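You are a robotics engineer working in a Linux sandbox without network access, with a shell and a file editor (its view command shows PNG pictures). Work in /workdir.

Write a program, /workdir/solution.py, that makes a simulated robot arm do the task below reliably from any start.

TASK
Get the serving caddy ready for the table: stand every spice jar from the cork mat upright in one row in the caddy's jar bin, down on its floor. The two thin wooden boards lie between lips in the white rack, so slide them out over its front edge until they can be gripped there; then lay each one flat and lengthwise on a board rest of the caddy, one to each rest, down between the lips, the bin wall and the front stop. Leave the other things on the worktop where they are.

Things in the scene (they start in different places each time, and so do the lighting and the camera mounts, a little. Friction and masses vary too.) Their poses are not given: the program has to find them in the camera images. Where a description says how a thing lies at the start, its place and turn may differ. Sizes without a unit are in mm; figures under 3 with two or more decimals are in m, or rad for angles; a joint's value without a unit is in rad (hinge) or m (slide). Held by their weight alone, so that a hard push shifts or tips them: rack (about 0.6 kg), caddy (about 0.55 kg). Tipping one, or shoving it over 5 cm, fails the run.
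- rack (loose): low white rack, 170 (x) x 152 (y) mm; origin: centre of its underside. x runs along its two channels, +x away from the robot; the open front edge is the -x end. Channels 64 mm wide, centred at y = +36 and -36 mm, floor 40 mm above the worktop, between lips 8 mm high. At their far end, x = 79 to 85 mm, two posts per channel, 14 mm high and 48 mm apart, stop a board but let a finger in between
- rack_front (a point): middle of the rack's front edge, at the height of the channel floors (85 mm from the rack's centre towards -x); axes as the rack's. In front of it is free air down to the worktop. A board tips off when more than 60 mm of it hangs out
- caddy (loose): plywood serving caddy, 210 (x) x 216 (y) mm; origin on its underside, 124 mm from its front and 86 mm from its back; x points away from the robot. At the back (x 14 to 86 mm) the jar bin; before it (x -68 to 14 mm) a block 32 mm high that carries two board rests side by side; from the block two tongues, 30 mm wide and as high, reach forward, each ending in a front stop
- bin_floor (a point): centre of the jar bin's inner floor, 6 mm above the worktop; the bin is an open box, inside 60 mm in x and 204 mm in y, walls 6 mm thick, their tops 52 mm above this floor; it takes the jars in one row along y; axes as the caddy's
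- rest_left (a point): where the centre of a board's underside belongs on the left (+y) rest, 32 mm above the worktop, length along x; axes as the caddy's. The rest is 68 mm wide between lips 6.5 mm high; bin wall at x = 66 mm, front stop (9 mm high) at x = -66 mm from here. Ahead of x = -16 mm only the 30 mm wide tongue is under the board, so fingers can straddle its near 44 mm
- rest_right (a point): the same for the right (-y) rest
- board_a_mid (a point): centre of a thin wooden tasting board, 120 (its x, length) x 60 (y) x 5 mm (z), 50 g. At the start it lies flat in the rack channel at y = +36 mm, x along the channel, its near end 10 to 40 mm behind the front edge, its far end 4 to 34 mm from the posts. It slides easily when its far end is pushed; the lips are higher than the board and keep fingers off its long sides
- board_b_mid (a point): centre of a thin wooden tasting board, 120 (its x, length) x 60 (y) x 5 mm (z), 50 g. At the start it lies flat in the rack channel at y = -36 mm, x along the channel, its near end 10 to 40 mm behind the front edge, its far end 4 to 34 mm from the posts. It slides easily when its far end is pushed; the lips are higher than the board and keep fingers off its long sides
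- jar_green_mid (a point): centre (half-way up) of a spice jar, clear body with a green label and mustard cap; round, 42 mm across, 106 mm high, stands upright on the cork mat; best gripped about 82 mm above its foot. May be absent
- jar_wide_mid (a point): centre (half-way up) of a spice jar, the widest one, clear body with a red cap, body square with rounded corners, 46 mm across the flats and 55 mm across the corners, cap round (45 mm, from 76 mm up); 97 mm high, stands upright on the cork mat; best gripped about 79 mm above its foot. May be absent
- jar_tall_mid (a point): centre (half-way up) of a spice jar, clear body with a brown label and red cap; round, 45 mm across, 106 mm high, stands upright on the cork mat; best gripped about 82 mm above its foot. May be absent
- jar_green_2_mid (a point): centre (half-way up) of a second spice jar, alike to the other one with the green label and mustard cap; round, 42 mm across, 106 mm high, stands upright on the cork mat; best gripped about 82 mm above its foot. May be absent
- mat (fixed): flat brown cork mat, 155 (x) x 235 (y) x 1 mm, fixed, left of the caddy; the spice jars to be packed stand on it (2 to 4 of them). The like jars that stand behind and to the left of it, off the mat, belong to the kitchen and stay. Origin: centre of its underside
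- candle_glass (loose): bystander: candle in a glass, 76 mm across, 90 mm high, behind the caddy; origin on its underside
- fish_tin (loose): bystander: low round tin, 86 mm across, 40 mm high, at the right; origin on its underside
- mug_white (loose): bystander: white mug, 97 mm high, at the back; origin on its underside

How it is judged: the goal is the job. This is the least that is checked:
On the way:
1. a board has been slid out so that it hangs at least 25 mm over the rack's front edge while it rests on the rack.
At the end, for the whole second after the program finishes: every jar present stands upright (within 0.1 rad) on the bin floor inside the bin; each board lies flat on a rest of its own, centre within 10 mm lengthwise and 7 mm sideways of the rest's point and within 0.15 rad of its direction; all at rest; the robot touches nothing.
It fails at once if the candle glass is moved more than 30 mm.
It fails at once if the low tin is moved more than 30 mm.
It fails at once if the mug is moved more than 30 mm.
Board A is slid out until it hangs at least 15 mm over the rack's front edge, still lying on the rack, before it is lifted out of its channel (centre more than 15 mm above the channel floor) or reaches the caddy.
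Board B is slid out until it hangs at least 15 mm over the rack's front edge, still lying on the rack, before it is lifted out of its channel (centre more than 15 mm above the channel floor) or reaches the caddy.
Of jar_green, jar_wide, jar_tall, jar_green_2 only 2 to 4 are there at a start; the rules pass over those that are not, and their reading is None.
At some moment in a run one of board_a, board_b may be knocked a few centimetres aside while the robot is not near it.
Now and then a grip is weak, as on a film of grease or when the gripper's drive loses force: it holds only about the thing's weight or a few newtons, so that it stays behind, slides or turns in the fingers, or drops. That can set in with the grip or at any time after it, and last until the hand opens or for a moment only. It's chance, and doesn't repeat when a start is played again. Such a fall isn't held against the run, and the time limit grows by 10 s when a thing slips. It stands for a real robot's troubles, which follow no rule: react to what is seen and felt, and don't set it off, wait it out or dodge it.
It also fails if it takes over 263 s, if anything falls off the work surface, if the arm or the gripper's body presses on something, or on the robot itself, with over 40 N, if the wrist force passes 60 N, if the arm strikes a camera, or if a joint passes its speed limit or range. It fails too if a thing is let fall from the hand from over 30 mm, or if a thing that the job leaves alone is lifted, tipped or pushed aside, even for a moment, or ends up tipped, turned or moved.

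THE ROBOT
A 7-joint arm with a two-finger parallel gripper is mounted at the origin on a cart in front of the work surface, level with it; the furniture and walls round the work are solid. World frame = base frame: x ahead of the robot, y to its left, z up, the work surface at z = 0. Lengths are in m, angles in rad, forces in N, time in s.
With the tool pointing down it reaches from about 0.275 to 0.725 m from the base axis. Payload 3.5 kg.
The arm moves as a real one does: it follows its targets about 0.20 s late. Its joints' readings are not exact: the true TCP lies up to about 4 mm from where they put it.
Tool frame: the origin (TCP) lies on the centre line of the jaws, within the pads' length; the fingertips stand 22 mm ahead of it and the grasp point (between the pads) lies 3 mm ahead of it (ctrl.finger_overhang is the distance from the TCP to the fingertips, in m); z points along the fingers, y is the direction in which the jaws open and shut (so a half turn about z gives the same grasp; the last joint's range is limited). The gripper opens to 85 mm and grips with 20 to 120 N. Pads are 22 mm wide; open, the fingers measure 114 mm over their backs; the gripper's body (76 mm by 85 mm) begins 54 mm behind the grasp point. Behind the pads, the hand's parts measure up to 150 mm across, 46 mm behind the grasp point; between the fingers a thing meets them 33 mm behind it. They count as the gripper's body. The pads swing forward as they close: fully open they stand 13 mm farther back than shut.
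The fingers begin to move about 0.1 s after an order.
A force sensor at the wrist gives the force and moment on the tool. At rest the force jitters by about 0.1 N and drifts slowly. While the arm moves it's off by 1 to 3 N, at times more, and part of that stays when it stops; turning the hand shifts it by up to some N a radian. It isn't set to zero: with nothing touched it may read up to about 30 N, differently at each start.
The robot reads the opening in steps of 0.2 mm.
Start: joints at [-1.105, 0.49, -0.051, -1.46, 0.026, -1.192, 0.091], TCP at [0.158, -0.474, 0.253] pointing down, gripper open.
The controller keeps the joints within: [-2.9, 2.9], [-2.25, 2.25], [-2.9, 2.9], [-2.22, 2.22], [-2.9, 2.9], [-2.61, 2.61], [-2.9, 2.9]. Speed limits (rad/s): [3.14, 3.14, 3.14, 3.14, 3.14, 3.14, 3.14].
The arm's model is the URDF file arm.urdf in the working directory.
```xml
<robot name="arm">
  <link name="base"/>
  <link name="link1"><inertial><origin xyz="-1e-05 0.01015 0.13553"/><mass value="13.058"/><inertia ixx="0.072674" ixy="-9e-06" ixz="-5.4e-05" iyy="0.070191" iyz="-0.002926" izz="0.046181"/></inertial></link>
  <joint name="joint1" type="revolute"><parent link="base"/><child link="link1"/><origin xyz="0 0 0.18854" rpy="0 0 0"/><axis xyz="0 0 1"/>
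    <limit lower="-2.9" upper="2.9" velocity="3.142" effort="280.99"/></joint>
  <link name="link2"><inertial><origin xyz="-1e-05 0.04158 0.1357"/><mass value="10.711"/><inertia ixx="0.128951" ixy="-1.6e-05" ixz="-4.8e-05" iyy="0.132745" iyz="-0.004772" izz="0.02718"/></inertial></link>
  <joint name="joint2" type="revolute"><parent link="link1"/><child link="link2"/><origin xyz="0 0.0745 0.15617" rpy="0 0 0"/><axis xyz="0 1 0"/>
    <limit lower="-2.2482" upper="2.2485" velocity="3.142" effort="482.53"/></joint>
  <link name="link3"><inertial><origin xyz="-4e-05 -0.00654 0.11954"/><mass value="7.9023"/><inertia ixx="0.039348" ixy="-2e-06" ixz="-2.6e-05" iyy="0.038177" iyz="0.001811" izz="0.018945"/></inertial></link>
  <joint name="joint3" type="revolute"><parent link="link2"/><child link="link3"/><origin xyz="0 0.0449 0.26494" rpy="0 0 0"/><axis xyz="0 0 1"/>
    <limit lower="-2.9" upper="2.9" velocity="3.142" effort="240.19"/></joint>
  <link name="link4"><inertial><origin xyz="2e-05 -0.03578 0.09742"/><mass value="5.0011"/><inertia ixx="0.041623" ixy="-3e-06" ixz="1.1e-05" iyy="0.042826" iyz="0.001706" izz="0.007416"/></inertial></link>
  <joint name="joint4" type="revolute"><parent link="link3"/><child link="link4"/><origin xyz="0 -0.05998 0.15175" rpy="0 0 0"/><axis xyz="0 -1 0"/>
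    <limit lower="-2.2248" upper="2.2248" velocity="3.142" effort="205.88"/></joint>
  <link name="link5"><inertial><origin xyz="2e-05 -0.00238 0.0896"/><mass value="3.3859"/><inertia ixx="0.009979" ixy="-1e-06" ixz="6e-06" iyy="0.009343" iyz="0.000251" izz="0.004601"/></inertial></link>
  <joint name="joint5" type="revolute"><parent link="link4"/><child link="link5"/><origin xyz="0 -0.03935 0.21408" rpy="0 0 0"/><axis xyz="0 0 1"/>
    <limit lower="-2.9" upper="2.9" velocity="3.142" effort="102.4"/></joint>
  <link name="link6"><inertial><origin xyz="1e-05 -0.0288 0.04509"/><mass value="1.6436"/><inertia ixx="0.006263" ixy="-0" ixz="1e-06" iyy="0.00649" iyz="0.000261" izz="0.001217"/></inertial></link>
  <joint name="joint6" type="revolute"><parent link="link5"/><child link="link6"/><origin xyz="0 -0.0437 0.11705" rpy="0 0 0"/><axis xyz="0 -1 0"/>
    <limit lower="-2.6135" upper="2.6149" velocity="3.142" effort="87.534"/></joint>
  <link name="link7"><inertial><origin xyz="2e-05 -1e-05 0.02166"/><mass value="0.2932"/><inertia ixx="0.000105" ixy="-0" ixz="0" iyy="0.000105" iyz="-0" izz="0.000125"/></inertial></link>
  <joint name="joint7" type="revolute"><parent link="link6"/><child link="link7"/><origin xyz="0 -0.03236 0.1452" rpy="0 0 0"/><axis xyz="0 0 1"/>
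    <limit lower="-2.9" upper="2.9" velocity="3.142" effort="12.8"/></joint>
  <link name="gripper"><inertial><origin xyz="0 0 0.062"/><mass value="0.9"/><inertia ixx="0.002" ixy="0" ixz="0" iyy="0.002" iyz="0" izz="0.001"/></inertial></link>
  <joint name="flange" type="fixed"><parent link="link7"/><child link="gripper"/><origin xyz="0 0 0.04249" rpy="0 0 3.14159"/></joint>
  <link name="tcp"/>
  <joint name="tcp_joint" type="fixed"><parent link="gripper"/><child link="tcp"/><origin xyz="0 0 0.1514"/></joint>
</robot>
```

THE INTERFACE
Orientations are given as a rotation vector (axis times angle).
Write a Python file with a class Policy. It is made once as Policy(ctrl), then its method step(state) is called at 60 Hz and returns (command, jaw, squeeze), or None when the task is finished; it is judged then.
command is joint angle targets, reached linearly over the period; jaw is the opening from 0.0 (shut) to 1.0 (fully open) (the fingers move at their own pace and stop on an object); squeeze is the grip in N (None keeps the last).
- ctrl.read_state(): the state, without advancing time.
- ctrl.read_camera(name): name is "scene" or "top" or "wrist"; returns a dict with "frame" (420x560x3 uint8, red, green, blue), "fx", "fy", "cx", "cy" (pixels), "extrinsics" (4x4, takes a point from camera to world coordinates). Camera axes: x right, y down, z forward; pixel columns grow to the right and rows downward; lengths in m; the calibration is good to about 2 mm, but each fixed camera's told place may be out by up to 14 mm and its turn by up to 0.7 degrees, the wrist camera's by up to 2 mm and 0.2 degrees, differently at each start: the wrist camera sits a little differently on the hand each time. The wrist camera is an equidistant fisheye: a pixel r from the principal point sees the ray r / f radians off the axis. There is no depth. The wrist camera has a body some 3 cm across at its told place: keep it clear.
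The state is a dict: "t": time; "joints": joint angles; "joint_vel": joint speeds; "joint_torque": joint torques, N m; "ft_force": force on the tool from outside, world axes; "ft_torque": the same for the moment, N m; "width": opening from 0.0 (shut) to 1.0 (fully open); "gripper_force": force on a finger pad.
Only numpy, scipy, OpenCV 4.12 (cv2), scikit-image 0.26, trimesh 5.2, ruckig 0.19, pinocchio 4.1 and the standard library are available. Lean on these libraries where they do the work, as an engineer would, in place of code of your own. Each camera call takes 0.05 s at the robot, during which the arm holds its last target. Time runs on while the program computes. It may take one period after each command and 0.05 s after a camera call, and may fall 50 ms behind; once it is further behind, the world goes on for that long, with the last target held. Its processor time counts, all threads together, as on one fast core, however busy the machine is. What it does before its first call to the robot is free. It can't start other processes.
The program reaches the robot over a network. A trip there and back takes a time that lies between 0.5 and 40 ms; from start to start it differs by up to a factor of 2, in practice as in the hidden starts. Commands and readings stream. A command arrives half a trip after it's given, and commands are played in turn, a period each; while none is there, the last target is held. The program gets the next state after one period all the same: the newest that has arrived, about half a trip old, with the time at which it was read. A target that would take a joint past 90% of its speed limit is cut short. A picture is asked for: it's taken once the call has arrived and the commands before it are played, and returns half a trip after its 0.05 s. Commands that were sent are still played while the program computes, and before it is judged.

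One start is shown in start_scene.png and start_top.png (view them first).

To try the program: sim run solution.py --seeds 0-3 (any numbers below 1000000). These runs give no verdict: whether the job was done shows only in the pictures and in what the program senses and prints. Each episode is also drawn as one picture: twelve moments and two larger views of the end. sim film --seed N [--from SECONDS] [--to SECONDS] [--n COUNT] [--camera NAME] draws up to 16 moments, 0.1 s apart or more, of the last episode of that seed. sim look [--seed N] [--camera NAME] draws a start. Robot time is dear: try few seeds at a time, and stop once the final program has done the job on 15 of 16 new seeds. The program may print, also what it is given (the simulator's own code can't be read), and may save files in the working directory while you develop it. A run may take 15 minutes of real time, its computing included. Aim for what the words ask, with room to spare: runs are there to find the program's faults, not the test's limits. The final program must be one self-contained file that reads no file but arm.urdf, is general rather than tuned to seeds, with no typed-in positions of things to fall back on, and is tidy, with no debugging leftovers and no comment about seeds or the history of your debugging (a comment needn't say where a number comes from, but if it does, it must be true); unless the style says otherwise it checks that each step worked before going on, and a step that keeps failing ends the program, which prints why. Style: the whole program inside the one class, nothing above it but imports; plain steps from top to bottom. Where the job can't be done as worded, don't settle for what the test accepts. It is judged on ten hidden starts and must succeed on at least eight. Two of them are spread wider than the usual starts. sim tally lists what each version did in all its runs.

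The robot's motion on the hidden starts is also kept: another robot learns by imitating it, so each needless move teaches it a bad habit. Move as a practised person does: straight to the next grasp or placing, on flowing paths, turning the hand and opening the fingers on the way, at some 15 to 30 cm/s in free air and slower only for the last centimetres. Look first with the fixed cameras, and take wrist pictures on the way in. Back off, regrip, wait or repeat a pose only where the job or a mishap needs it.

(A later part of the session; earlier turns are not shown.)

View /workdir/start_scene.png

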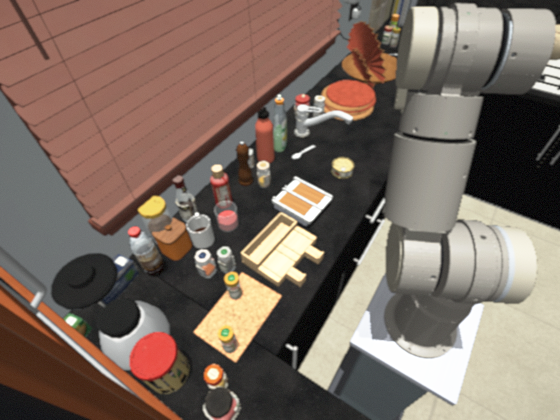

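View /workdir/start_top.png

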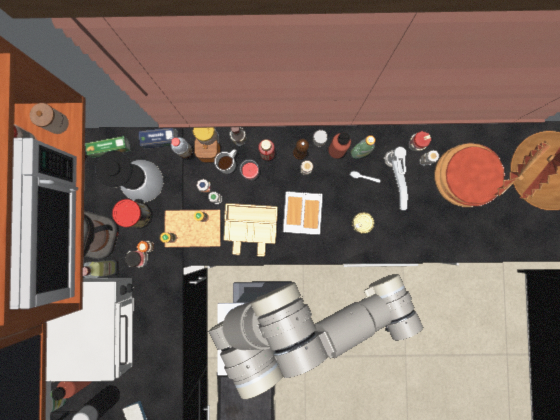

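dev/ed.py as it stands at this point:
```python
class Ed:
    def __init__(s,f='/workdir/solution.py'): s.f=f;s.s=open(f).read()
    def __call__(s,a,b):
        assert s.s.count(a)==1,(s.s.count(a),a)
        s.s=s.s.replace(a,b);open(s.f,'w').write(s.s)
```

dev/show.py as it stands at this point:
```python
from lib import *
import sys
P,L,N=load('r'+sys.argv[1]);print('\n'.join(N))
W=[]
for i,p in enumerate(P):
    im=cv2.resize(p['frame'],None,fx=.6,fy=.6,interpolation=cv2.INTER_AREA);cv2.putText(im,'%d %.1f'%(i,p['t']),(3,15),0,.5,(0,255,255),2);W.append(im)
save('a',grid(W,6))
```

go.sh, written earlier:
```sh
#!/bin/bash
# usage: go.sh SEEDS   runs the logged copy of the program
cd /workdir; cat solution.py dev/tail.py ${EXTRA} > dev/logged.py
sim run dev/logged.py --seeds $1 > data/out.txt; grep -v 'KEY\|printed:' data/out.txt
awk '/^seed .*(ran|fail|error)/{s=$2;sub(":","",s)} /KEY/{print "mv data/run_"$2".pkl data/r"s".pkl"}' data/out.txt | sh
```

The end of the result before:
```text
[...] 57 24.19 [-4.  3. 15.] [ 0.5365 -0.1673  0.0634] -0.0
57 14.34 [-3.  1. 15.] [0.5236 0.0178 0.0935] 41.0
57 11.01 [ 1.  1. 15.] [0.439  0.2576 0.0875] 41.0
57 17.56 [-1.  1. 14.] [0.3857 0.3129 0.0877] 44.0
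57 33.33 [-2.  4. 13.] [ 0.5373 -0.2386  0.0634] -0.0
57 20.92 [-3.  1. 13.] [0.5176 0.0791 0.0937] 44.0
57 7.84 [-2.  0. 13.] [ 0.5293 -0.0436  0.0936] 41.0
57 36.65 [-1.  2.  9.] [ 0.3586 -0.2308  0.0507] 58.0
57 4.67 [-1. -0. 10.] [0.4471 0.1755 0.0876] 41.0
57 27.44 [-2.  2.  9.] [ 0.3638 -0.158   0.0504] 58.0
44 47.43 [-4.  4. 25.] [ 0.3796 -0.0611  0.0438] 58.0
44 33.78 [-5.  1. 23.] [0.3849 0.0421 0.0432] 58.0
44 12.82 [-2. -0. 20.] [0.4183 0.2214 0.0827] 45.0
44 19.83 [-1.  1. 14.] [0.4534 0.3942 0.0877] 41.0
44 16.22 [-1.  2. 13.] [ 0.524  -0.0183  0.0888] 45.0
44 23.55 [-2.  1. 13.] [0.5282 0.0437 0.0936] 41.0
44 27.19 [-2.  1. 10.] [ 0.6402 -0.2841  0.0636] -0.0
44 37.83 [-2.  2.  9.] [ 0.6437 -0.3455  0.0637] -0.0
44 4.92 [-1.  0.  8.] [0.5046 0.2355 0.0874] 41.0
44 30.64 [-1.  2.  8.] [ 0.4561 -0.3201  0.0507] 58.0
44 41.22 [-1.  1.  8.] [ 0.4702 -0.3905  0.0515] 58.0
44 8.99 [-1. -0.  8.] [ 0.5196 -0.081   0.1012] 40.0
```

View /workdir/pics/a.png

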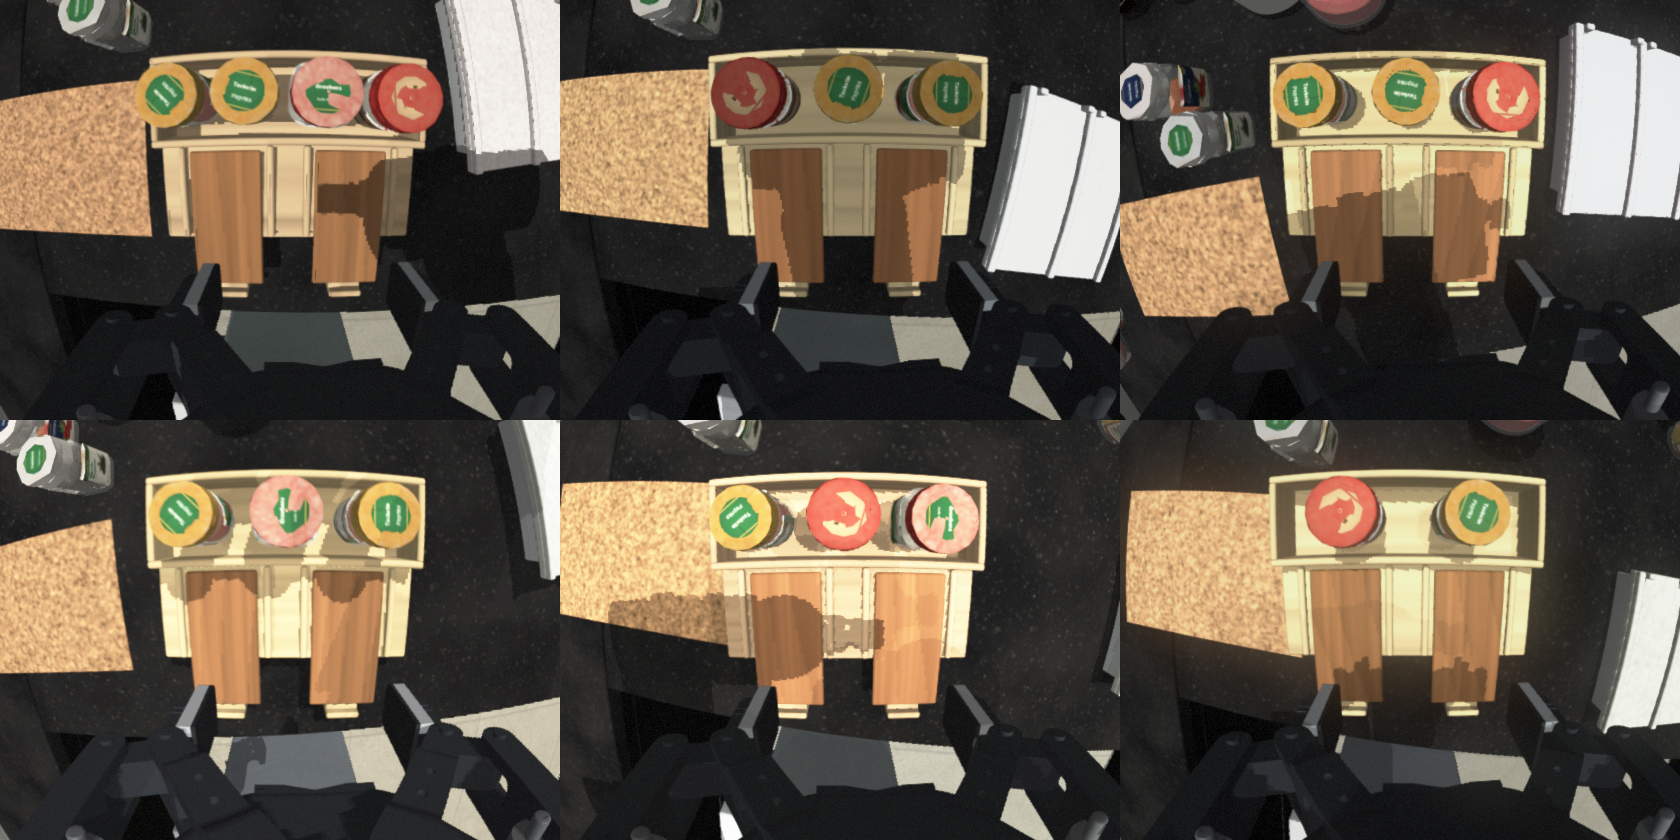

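```bash
cd /workdir; sim run solution.py --seeds 1000-1015 | tee data/final.txt
```

```text
seed 1000: ran (51.88 s, 0.28 s of it while the program computed)
  peaks (forces smoothed over 0.04 s; joint_speed as a share of its limit): {'wrist_N': 21.79, 'joint_speed': 0.45}
  printed:
    35.6 s, first board: the grip went weak
    The caddy is ready.
seed 1001: ran (57.35 s, 0.31 s of it while the program computed)
  peaks (forces smoothed over 0.04 s; joint_speed as a share of its limit): {'wrist_N': 19.54, 'joint_speed': 0.64}
  printed:
    26.6 s, wide jar: the grip went weak
    31.2 s, wide jar: the grip went weak
    The caddy is ready.
seed 1002: ran (46.88 s, 0.3 s of it while the program computed)
  peaks (forces smoothed over 0.04 s; joint_speed as a share of its limit): {'wrist_N': 12.77, 'joint_speed': 0.61}
  printed:
    The caddy is ready.
seed 1003: ran (36.08 s, 0.33 s of it while the program computed)
  peaks (forces smoothed over 0.04 s; joint_speed as a share of its limit): {'wrist_N': 21.35, 'joint_speed': 0.61}
  printed:
    The caddy is ready.
seed 1004: ran (50.49 s, 0.34 s of it while the program computed)
  peaks (forces smoothed over 0.04 s; joint_speed as a share of its limit): {'wrist_N': 23.52, 'joint_speed': 0.59}
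  printed:
    The caddy is ready.
seed 1005: ran (52.08 s, 0.29 s of it while the program computed)
  peaks (forces smoothed over 0.04 s; joint_speed as a share of its limit): {'wrist_N': 19.35, 'joint_speed': 0.62}
  printed:
    5.4 s, green jar: the grip went weak
    15.5 s, tall jar: it does not stand in its place in the bin
    The caddy is ready.
seed 1006: ran (52.03 s, 0.32 s of it while the program computed)
  peaks (forces smoothed over 0.04 s; joint_speed as a share of its limit): {'wrist_N': 17.53, 'joint_speed': 0.47}
  printed:
    The caddy is ready.
seed 1007: ran (43.52 s, 0.35 s of it while the program computed)
  peaks (forces smoothed over 0.04 s; joint_speed as a share of its limit): {'wrist_N': 23.5, 'joint_speed': 0.56}
  printed:
    5.5 s, wide jar: the grip went weak
    The caddy is ready.
seed 1008: ran (38.99 s, 0.55 s of it while the program computed)
  peaks (forces smoothed over 0.04 s; joint_speed as a share of its limit): {'wrist_N': 20.93, 'joint_speed': 0.62}
  printed:
    5.1 s, tall jar: the grip went weak
    28.6 s, second board: it does not lie where it was seen
    The caddy is ready.
seed 1009: ran (38.13 s, 0.32 s of it while the program computed)
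  peaks (forces smoothed over 0.04 s; joint_speed as a share of its limit): {'wrist_N': 22.43, 'joint_speed': 0.61}
  printed:
    The caddy is ready.
seed 1010: ran (44.53 s, 0.42 s of it while the program computed)
  peaks (forces smoothed over 0.04 s; joint_speed as a share of its limit): {'wrist_N': 20.88, 'joint_speed': 0.62}
  printed:
    The caddy is ready.
seed 1011: ran (42.01 s, 0.59 s of it while the program computed)
  peaks (forces smoothed over 0.04 s; joint_speed as a share of its limit): {'wrist_N': 15.01, 'joint_speed': 0.59}
  printed:
    13.4 s, green jar: the grip went weak
    23.0 s, first board: the grip went weak
    23.2 s, first board: it left the fingers
    The caddy is ready.
seed 1012: ran (45.97 s, 0.36 s of it while the program computed)
  peaks (forces smoothed over 0.04 s; joint_speed as a share of its limit): {'wrist_N': 12.77, 'joint_speed': 0.63}
  printed:
    The caddy is ready.
seed 1013: ran (59.43 s, 0.55 s of it while the program computed)
  peaks (forces smoothed over 0.04 s; joint_speed as a share of its limit): {'wrist_N': 17.27, 'joint_speed': 0.48}
  printed:
    37.0 s, first board: the hand bumped into something
    37.5 s, first board: it does not lie where it was seen
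    The caddy is ready.
seed 1014: ran (37.58 s, 0.3 s of it while the program computed)
  peaks (forces smoothed over 0.04 s; joint_speed as a share of its limit): {'wrist_N': 18.85, 'joint_speed': 0.61}
  printed:
    22.5 s, first board: the grip went weak
    The caddy is ready.
seed 1015: ran (47.63 s, 0.36 s of it while the program computed)
  peaks (forces smoothed over 0.04 s; joint_speed as a share of its limit): {'wrist_N': 18.57, 'joint_speed': 0.59}
  printed:
    The caddy is ready.
seed 1000 drawn, picture: /workdir/pics/film_130_1000.png
seed 1001 drawn, picture: /workdir/pics/film_130_1001.png
seed 1002 drawn, picture: /workdir/pics/film_130_1002.png
seed 1003 drawn, picture: /workdir/pics/film_130_1003.png
seed 1004 drawn, picture: /workdir/pics/film_130_1004.png
seed 1005 drawn, picture: /workdir/pics/film_130_1005.png
seed 1006 drawn, picture: /workdir/pics/film_130_1006.png
seed 1007 drawn, picture: /workdir/pics/film_130_1007.png
seed 1008 drawn, picture: /workdir/pics/film_130_1008.png
seed 1009 drawn, picture: /workdir/pics/film_130_1009.png
seed 1010 drawn, picture: /workdir/pics/film_130_1010.png
seed 1011 drawn, picture: /workdir/pics/film_130_1011.png
seed 1012 drawn, picture: /workdir/pics/film_130_1012.png
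seed 1013 drawn, picture: /workdir/pics/film_130_1013.png
seed 1014 drawn, picture: /workdir/pics/film_130_1014.png
seed 1015 drawn, picture: /workdir/pics/film_130_1015.png
16 run
```

```bash
cd /workdir; python - <<'EOF'
import cv2,numpy as np
for k in (0,1):
    W=[]
    for s in range(1000+8*k,1008+8*k):
        im=cv2.imread(f'pics/film_130_{s}.png');w=im[675:,:600][20:340];t=cv2.resize(im[675:,600:][130:290,90:290],(400,320),interpolation=cv2.INTER_CUBIC)
        x=np.hstack([t,w]);cv2.putText(x,str(s),(5,25),0,.9,(0,255,255),2);W.append(x)
    cv2.imwrite(f'pics/e{k}.png',np.vstack([np.hstack(W[i:i+2]) for i in range(0,8,2)]))
EOF
sim tally | tail -3; sim film --seed 1013 --from 34 --to 42 --n 16 --camera wrist;  sim film --seed 1008 --from 24 --to 34 --n 16 --camera wrist
```

View /workdir/pics/e0.png

View /workdir/pics/e1.png

```text
version 32, dev/f_K.py: 1 runs, on seeds 49; peak wrist force 9 N, highest fall 1 mm, largest shift of a thing to be left alone 0 mm
version 33, dev/logged.py: 4 runs, on seeds 4,44,50,57; peak wrist force 25 N, highest fall 0 mm, largest shift of a thing to be left alone 0 mm
version 34, solution.py as it stands: 16 runs, on seeds 1000-1015; peak wrist force 24 N, highest fall 6 mm, largest shift of a thing to be left alone 0 mm
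picture: /workdir/pics/part_0_1013.png
picture: /workdir/pics/part_1_1008.png
```

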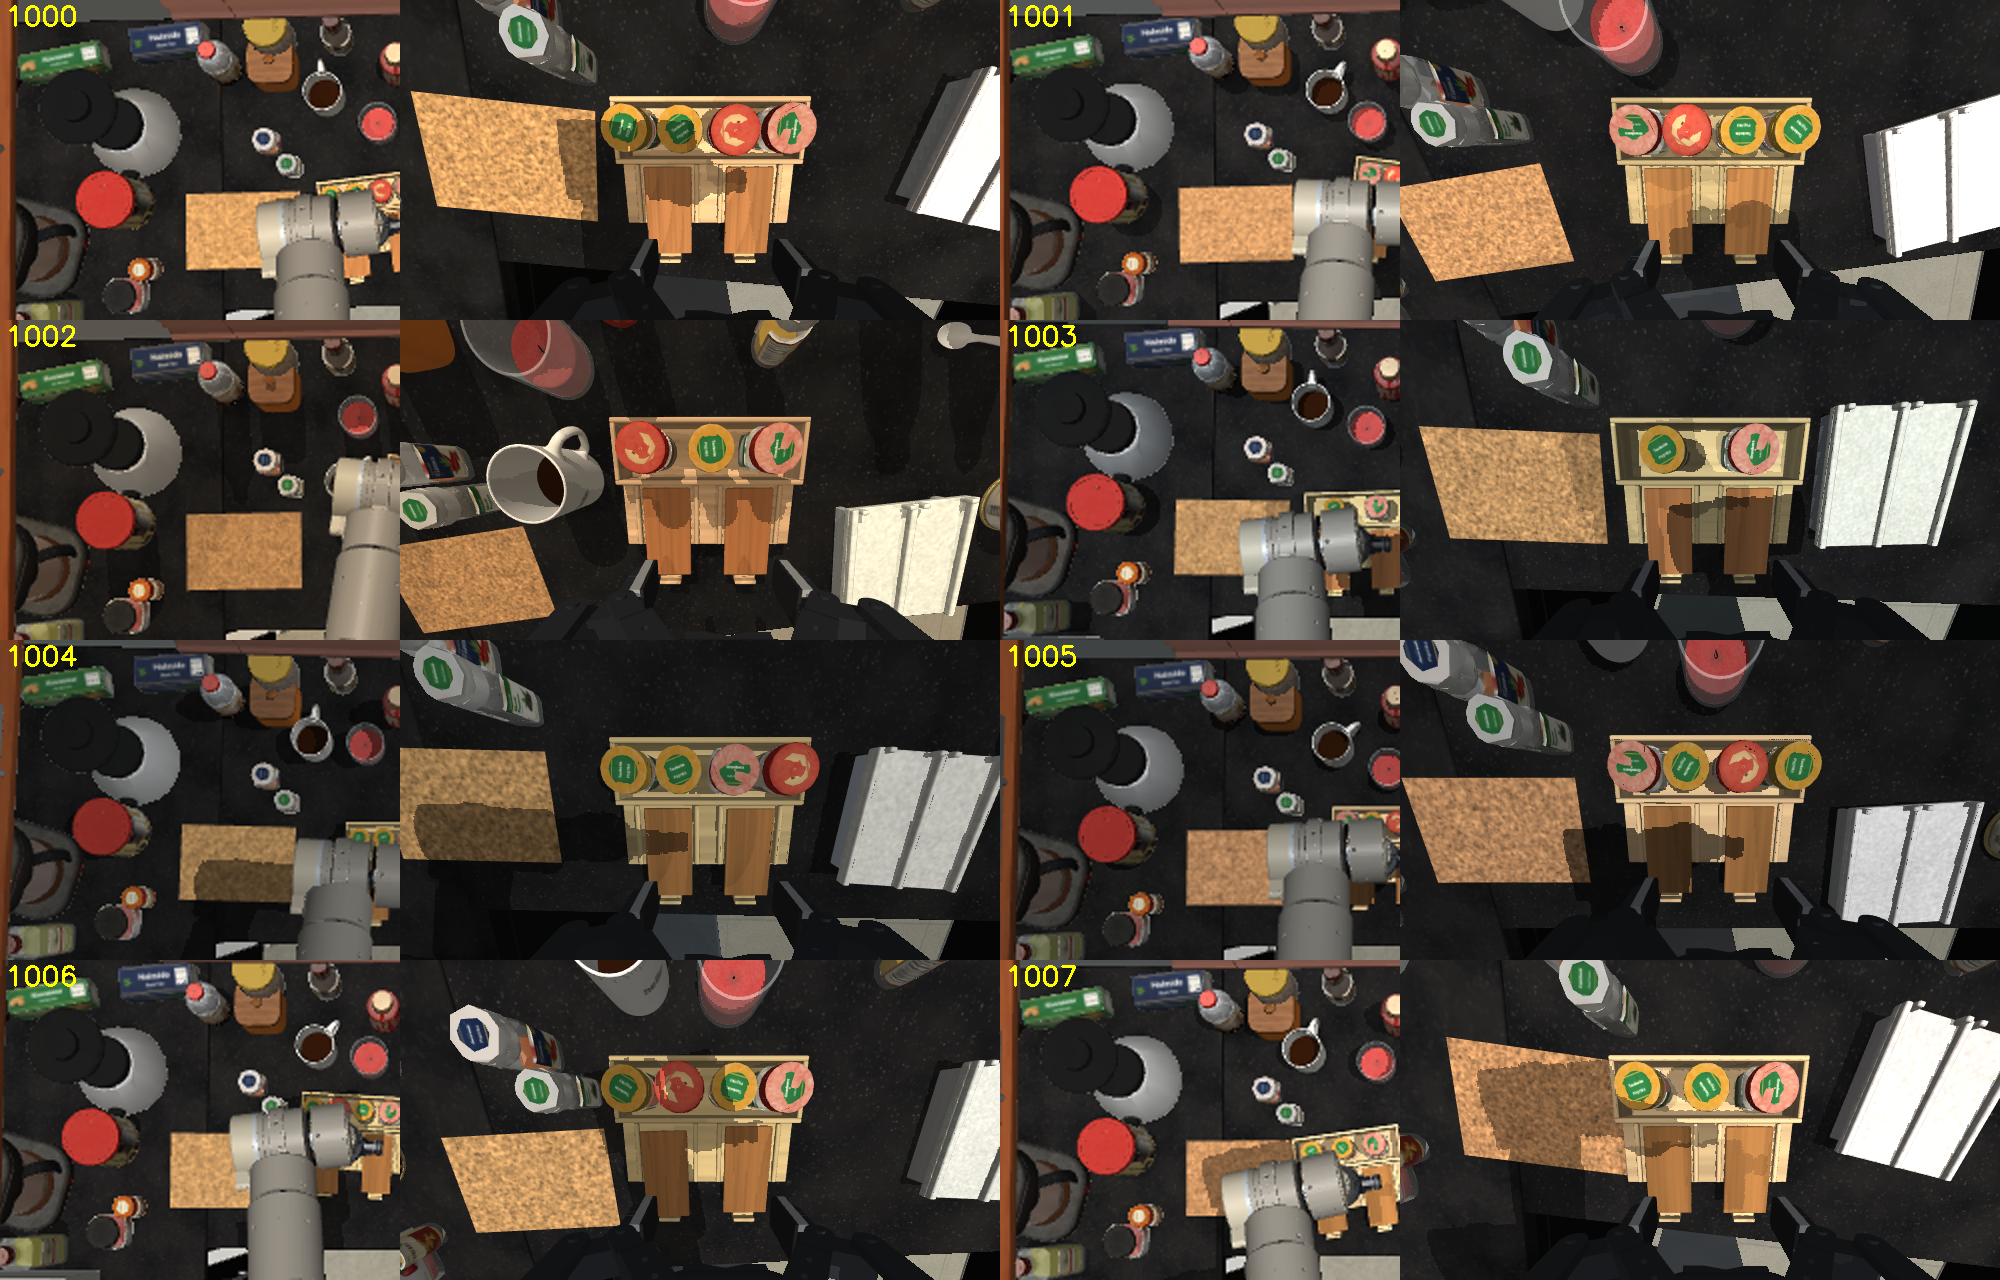

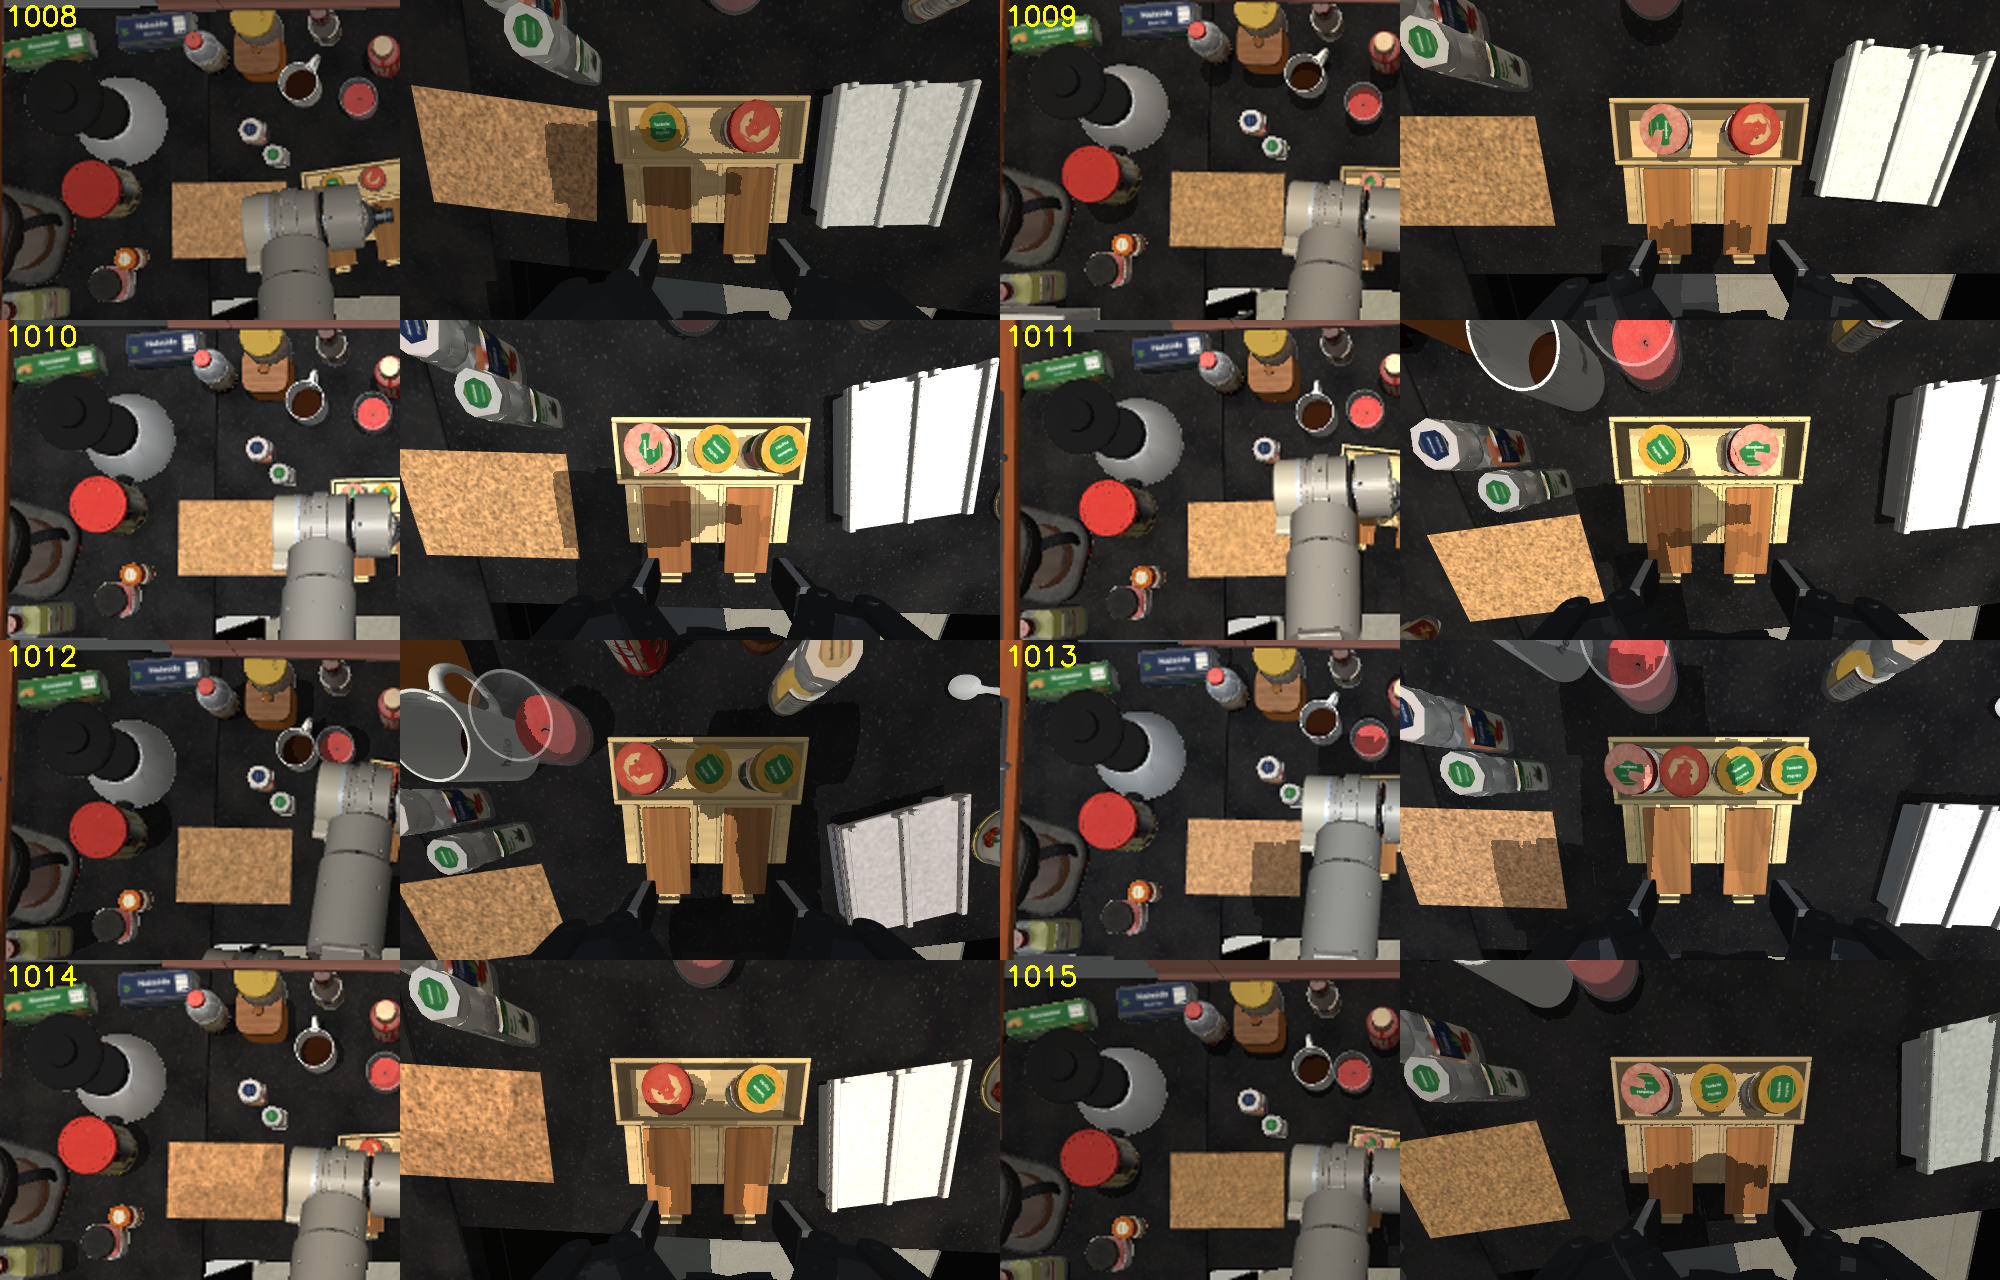

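View /workdir/pics/part_0_1013.png

View /workdir/pics/part_1_1008.png

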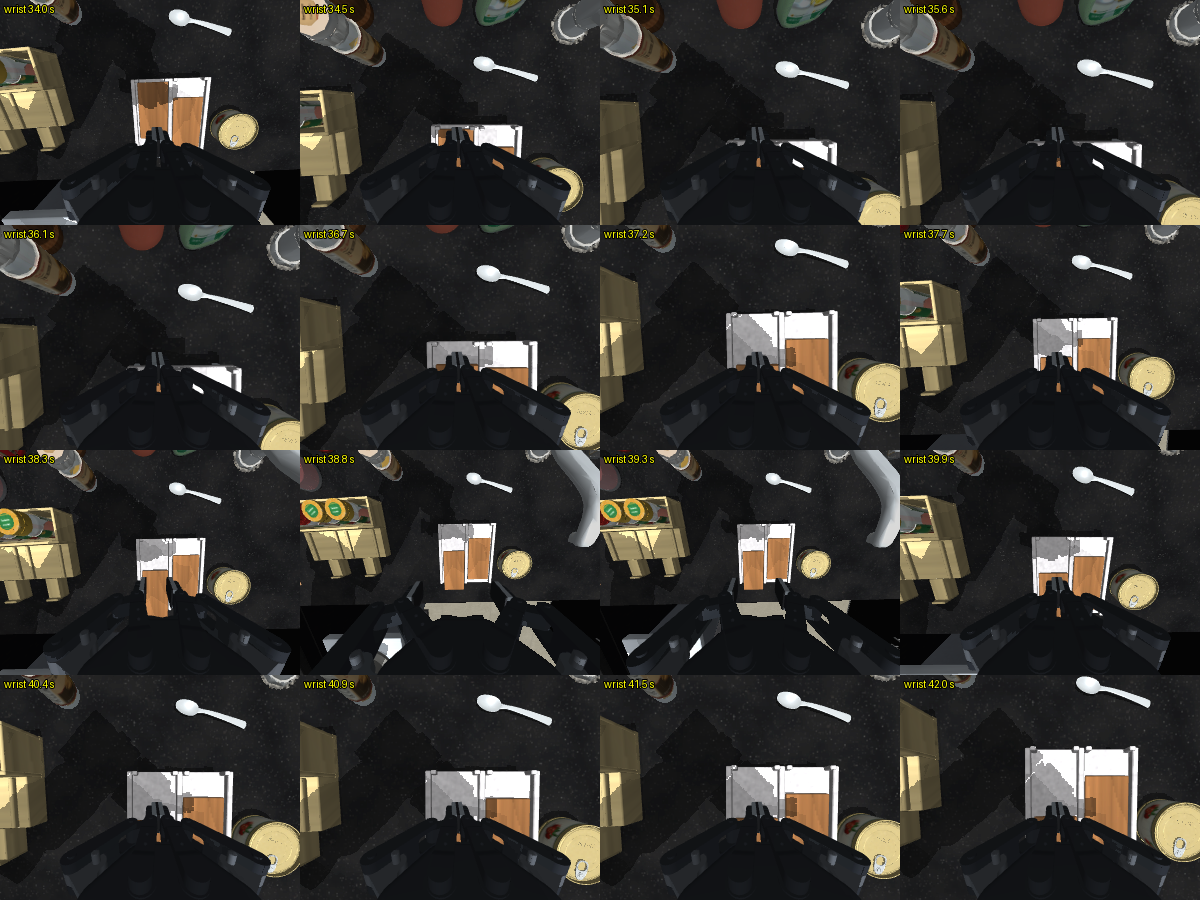

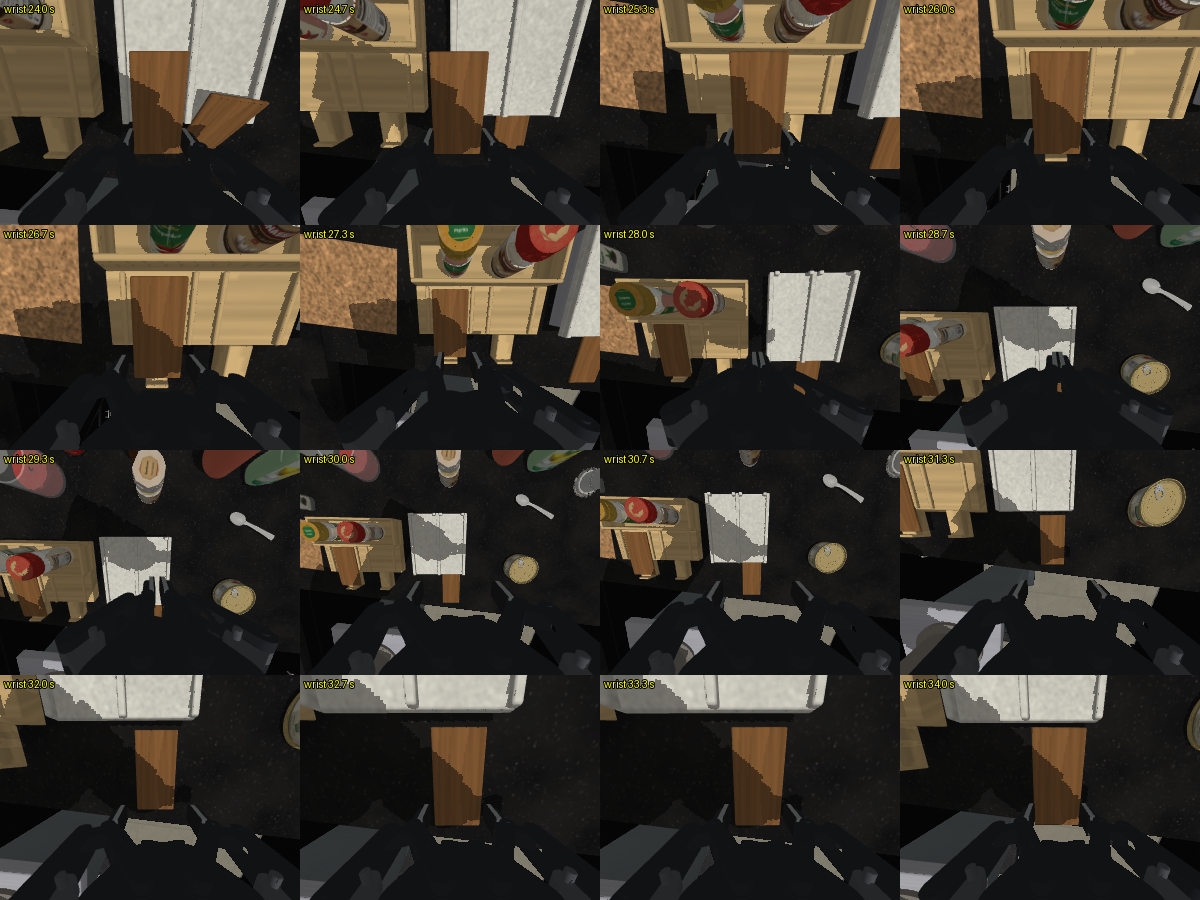

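```bash
cd /workdir; sim film --seed 1008 --from 21.4 --to 24.4 --n 16 --camera wrist; sim film --seed 1013 --from 0 --to 34 --n 12 --camera top
```

```text
picture: /workdir/pics/part_2_1008.png
picture: /workdir/pics/part_3_1013.png
```

View /workdir/pics/part_2_1008.png

View /workdir/pics/part_3_1013.png

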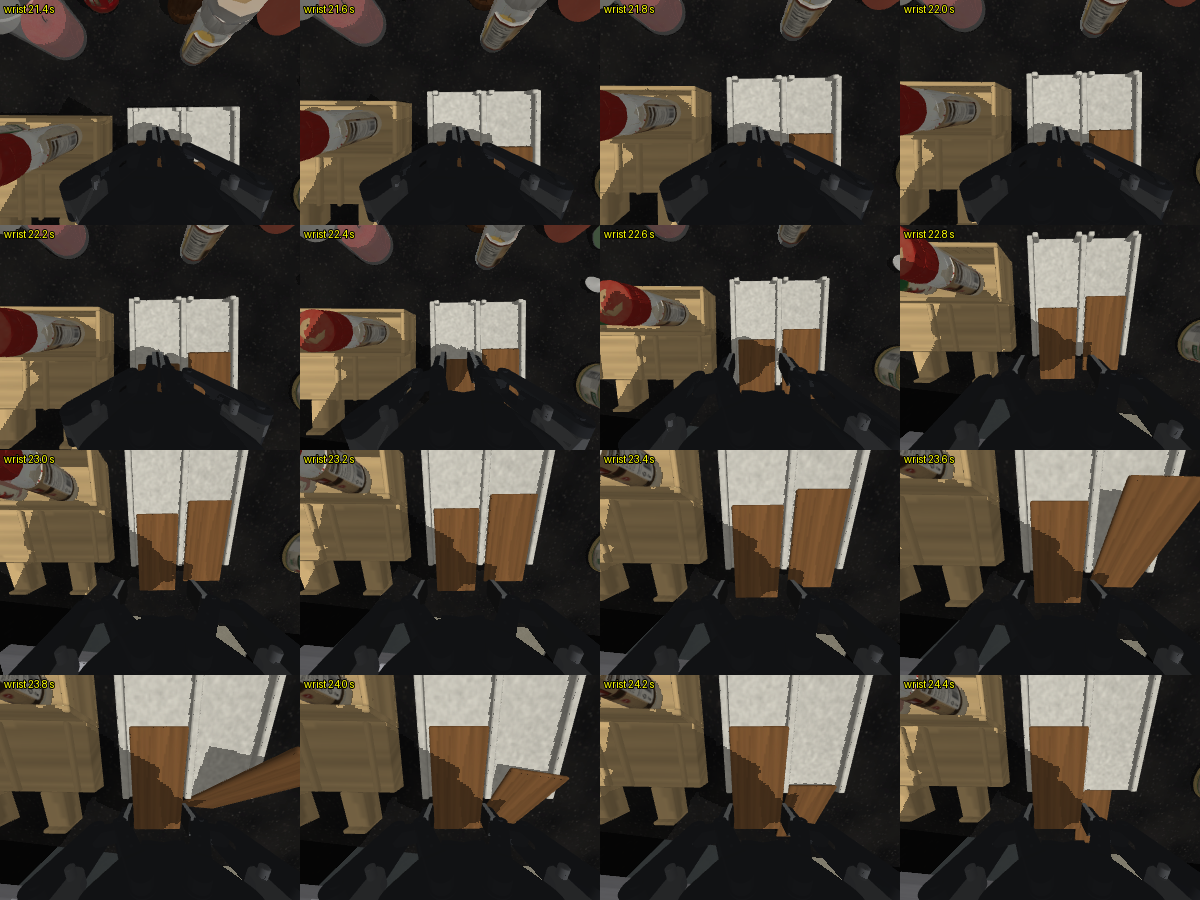

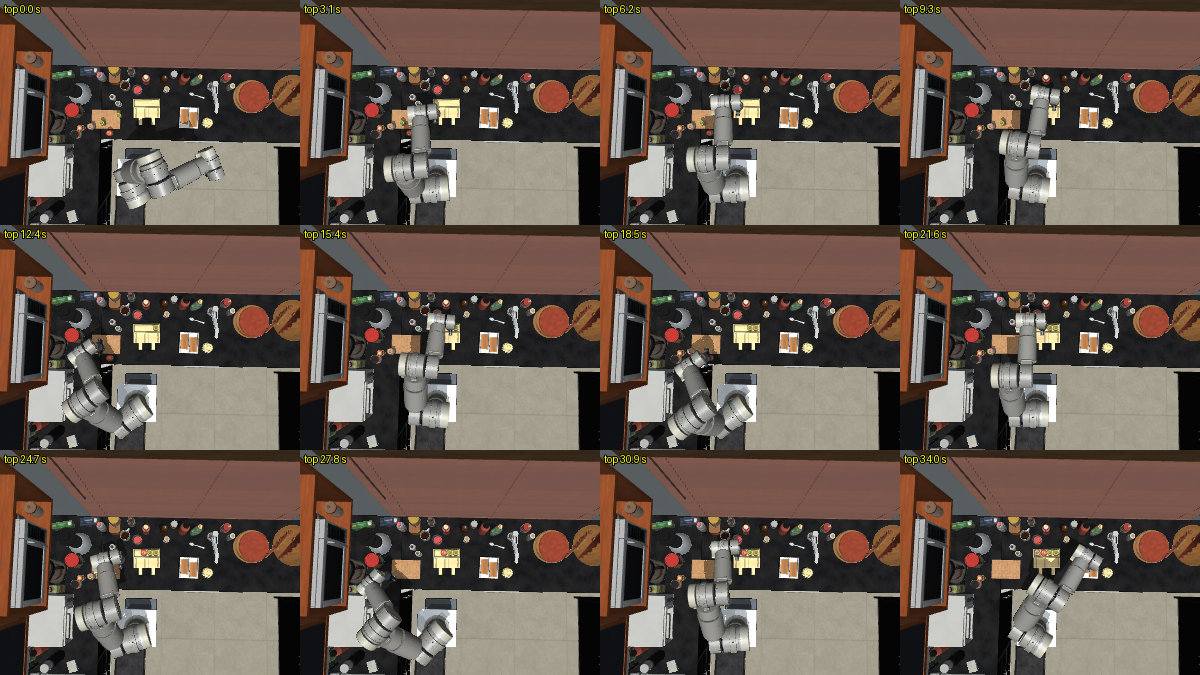

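```bash
cd /workdir/dev && cat > e.py <<'EOF'
from ed import Ed
R=Ed()
R('''        if not self.see_board(view, board, along=.045):
            board["lost"] = True
            raise RuntimeError("it does not lie where it was seen")
        if self.way_out(board) <= .008:
            return
''','''        if not self.see_board(view, board, along=.064):
            board["lost"] = True
            raise RuntimeError("it does not lie where it was seen")

        # No finger fits between two boards that both hang out, so one that already does goes first.
        other = self.boards[board is self.boards[0]]
        if not other["done"] and self.see_board(view, other, along=.064):
            if self.in_rack(other) and self.way_out(other) < min(.045, self.way_out(board)):
                board["pose"], other["pose"] = other["pose"], board["pose"]
        if self.way_out(board) <= .008:
            return
''')
R('''    def way_out(self, board):
        """How far a board on the rack has yet to slide until 44 mm of it hang over the front edge."""
        x, y, z = self.within(self.rack, board["pose"])[:3]
        return x + .069 if abs(x) < .085 and abs(y) < .076 and z > .025 else 0.
''','''    def in_rack(self, board):
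        x, y, z = self.within(self.rack, board["pose"])[:3]
        return abs(x) < .09 and abs(y) < .076 and z > .025

    def way_out(self, board):
        """How far a board in the rack has yet to slide until 44 mm of it hang over the front edge."""
        return self.within(self.rack, board["pose"])[0] + .069 if self.in_rack(board) else 0.
''')
R('''        guesses = self.around(board["pose"], y=(.009, .003), yaw=(.1, .05))
        slides = np.outer(self.around(np.zeros(6), x=(along, .003))[:, 0]''','''        guesses = self.around(board["pose"], y=(.008, .004), yaw=(.1, .05))
        slides = np.outer(self.around(np.zeros(6), x=(along, .004))[:, 0]''')
R("def see_board(self, view, board, along=.006):","def see_board(self, view, board, along=.008):")
EOF
python e.py; cd ..; dev/go.sh 1008,1013; for n in 1008 1013; do python dev/show.py $n | cut -c1-170 | grep -v 'jar\|in_bin\|find_solid\|level\|spot_' | tail -42 | head -30; done
```

```text
seed 1008: ran (37.55 s, 0.58 s of it while the program computed)
  peaks (forces smoothed over 0.04 s; joint_speed as a share of its limit): {'wrist_N': 22.75, 'joint_speed': 0.62}
    22.0 s, first board: the grip went weak
    24.0 s, first board: the grip went weak
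    The caddy is ready.
seed 1013: ran (65.33 s, 0.82 s of it while the program computed)
  peaks (forces smoothed over 0.04 s; joint_speed as a share of its limit): {'wrist_N': 17.29, 'joint_speed': 0.48}
    27.9 s, wide jar: the grip went weak
    42.9 s, first board: the hand bumped into something
    43.3 s, first board: it does not lie where it was seen
    The caddy is ready.
seed 1008 drawn, picture: /workdir/pics/film_132_1008.png
seed 1013 drawn, picture: /workdir/pics/film_132_1013.png
2 run
2.71 #1 fit fit_solid measure [ 0.5029 -0.0048 -0.0004  0.     -0.      0.1384] d [-0.0076  0.0027 -0.0004  0.0072] share 0.38 29ms
2.71 #1 fit fit_solid measure [ 0.4865 -0.0071 -0.0002  0.     -0.      0.1397] d [-0.024   0.0005 -0.0002  0.0085] share 0.93 59ms
6.69 #3 fit fit_solid measure [ 0.488  -0.0048  0.     -0.     -0.      0.1388] d [ 0.0015  0.0023  0.0003 -0.0009] share 0.79 23ms
8.08 #3 touch True 0.0007 0.003
13.65 #6 fit fit_solid measure [ 0.4886 -0.0052 -0.0001  0.     -0.      0.1381] d [ 0.0006 -0.0004 -0.0001 -0.0007] share 0.92 18ms
15.02 #6 touch True 0.0009 0.003
15.65 #7 on_rest False [ 0.0135 -0.1867  0.0426 -0.      0.      0.0079]
17.07 #8 fit fit_solid measure [ 0.5347 -0.2185 -0.0001 -0.     -0.      0.1458] d [ 0.0018  0.0055  0.     -0.0003] share 0.99 19ms
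17.07 #8 fit fit_board see_board [ 0.5347 -0.1822  0.0416  0.0017  0.0021  0.144 ] d [ 0.007   0.0061 -0.0009 -0.002 ] share 1.00 35ms
17.07 #8 fit fit_board see_board [ 0.5252 -0.2561  0.0445 -0.0182 -0.003   0.1482] d [-0.013   0.0034  0.002   0.0022] share 0.83 40ms
18.38 #8 touch True 0.0007 0.003
20.82 #9 fit fit_solid measure [ 0.5355 -0.2185 -0.0001 -0.      0.      0.158 ] d [0.0009 0.     0.     0.0122] share 0.72 15ms
20.82 #9 fit fit_solid measure [ 0.5355 -0.2185 -0.0001 -0.      0.      0.158 ] d [0.0009 0.     0.     0.0122] share 0.72 35ms
20.82 #9 fit fit_board see_board [ 0.4627 -0.1951  0.0431  0.0055 -0.0339  0.1518] d [ 0.0025 -0.0019  0.0007  0.008 ] share 0.97 39ms
21.75 #9 grip first board 0.0585 [ 0.0398  0.     -0.0082  0.      0.     -0.    ]
22.02 #9 BRAKE
22.18 #10 fit fit_board see_load [ 0.0382  0.0004 -0.0135  0.0001  0.0684  0.0002] d [-0.0016  0.0004 -0.0053  0.0002] share 0.92 49ms
22.18 #11 fit fit_board see_load [ 0.0382  0.0004 -0.0135 -0.0002  0.0718  0.0002] d [-0.0015  0.0004 -0.0054  0.0002] share 0.92 59ms
23.57 #12 fit fit_board see_load [ 0.038   0.0004 -0.0135 -0.0003  0.0671  0.001 ] d [-0.0018  0.0004 -0.0053  0.001 ] share 0.92 57ms
23.57 #12 fit fit_solid measure [ 0.4887 -0.0043 -0.      0.      0.      0.1394] d [0.0001 0.0009 0.     0.0013] share 1.00 19ms
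23.99 #12 BRAKE
24.16 #13 fit fit_board see_load [ 0.0372  0.0004 -0.0172  0.0013  0.0868  0.0012] d [-0.0025  0.0004 -0.0091  0.0012] share 0.98 63ms
25.32 #13 touch True -0.0032 0.006
26.39 #14 on_rest True [-0.0524  0.052   0.0345 -0.     -0.      0.0005]
26.39 #14 on_rest False [ 0.0006 -0.2547  0.0425 -0.     -0.      0.0075]
28.32 #15 fit fit_solid measure [ 0.5337 -0.2186 -0.     -0.     -0.      0.1569] d [-0.0019 -0.0002  0.     -0.001 ] share 0.77 20ms
28.32 #15 fit fit_board see_board [ 0.4883 -0.2645  0.0452 -0.0058 -0.0067  0.1592] d [-0.0364 -0.0081  0.0028  0.0123] share 1.00 50ms
29.57 #15 touch True 0.0006 0.003
31.38 #16 fit fit_solid measure [ 0.5345 -0.2184 -0.      0.      0.      0.1531] d [ 0.0008  0.0002  0.     -0.0039] share 0.72 19ms
31.38 #16 fit fit_solid measure [ 0.5345 -0.2184 -0.      0.      0.      0.1531] d [ 0.0008  0.0002  0.     -0.0039] share 0.72 31ms
39.65 #17 fit fit_board see_board [ 0.5162 -0.3734  0.045  -0.0055 -0.0013 -0.0184] d [0.0253 0.0051 0.0025 0.0078] share 1.00 55ms
39.65 #17 fit fit_board see_board [ 0.483  -0.4424  0.0434 -0.0093  0.0024 -0.0197] d [-0.006   0.0081  0.0009  0.0066] share 1.00 36ms
41.65 #17 touch False -0.005 0.003
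42.87 #17 BRAKE
42.87 #17 on_rest False [-0.048  -0.3028  0.0425  0.     -0.     -0.0543]
43.32 #18 fit fit_solid measure [ 0.4927 -0.4085  0.0006 -0.     -0.     -0.0042] d [-0.0037 -0.0018  0.      0.0151] share 0.72 15ms
43.32 #18 fit fit_solid measure [ 0.4927 -0.4085  0.0006 -0.     -0.     -0.0043] d [-0.0037 -0.0018  0.      0.015 ] share 0.73 48ms
43.32 #18 fit fit_board see_board [ 0.4522 -0.3803  0.0431  0.      0.      0.0821] d [-0.064  -0.0069  0.      0.1   ] share 0.00 39ms
43.32 #18 BRAKE
44.54 #20 on_rest False [-0.1159 -0.303   0.0425  0.     -0.     -0.0387]
45.50 #21 fit fit_solid measure [ 0.4927 -0.4098  0.0006 -0.     -0.     -0.0037] d [ 0.     -0.0013  0.      0.0006] share 0.95 15ms
45.50 #21 fit fit_board see_board [ 0.4476 -0.3758  0.0456 -0.0022 -0.0169 -0.0059] d [-0.0007  0.0003  0.0024 -0.0036] share 0.98 43ms
45.50 #21 fit fit_board see_board [ 0.4806 -0.4454  0.0464 -0.0302  0.0029  0.0013] d [-0.0024 -0.003   0.0033  0.0207] share 1.00 35ms
46.78 #21 touch True 0.0001 0.003
48.68 #22 fit fit_solid measure [ 0.4942 -0.4091  0.0006 -0.     -0.     -0.0024] d [ 0.0015  0.0007 -0.      0.0013] share 0.72 16ms
48.68 #22 fit fit_solid measure [ 0.4942 -0.4091  0.0006 -0.     -0.     -0.0024] d [ 0.0015  0.0007 -0.      0.0013] share 0.72 39ms
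48.68 #22 fit fit_board see_board [ 0.4253 -0.3752  0.0433  0.0025 -0.029  -0.0034] d [0.0025 0.0003 0.0001 0.0071] share 0.98 31ms
49.62 #22 grip first board 0.0585 [ 0.0399  0.     -0.0082  0.      0.      0.    ]
49.98 #23 fit fit_board see_load [ 0.0379  0.0006 -0.0091 -0.0001 -0.0341  0.006 ] d [-0.002   0.0006 -0.0009  0.006 ] share 0.92 59ms
51.77 #24 fit fit_board see_load [ 0.0386  0.0004 -0.0106  0.0007  0.0079  0.0046] d [-0.0013  0.0004 -0.0024  0.0046] share 0.93 50ms
51.77 #24 fit fit_solid measure [ 0.5542 -0.0684  0.0007 -0.      0.      0.0345] d [ 0.0012  0.0007  0.     -0.0019] share 1.00 20ms
52.55 #24 touch True 0.0007 0.003
53.15 #25 fit fit_board see_board [ 0.5008 -0.0181  0.0321  0.0042  0.0022  0.0394] d [ 0.0003  0.0001 -0.0031  0.0049] share 1.00 16ms
53.15 #25 on_rest True [-0.0517  0.0521  0.0345  0.     -0.      0.0051]
53.15 #25 on_rest False [-0.0867 -0.3747  0.0425  0.     -0.     -0.0316]
55.17 #26 fit fit_solid measure [ 0.4928 -0.409   0.0007 -0.     -0.     -0.0015] d [-0.0014  0.0001 -0.      0.0009] share 0.77 16ms
55.17 #26 fit fit_board see_board [ 0.4805 -0.4449  0.0455 -0.0069 -0.002   0.0001] d [-0.      0.0009  0.0024 -0.0029] share 1.00 40ms
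56.46 #26 touch True 0.0001 0.003
58.74 #27 fit fit_solid measure [ 0.4943 -0.409   0.0007 -0.     -0.     -0.0018] d [ 0.0015  0.     -0.     -0.0003] share 0.72 15ms
58.74 #27 fit fit_solid measure [ 0.4943 -0.409   0.0007 -0.     -0.     -0.0018] d [ 0.0015  0.     -0.     -0.0003] share 0.72 36ms
```

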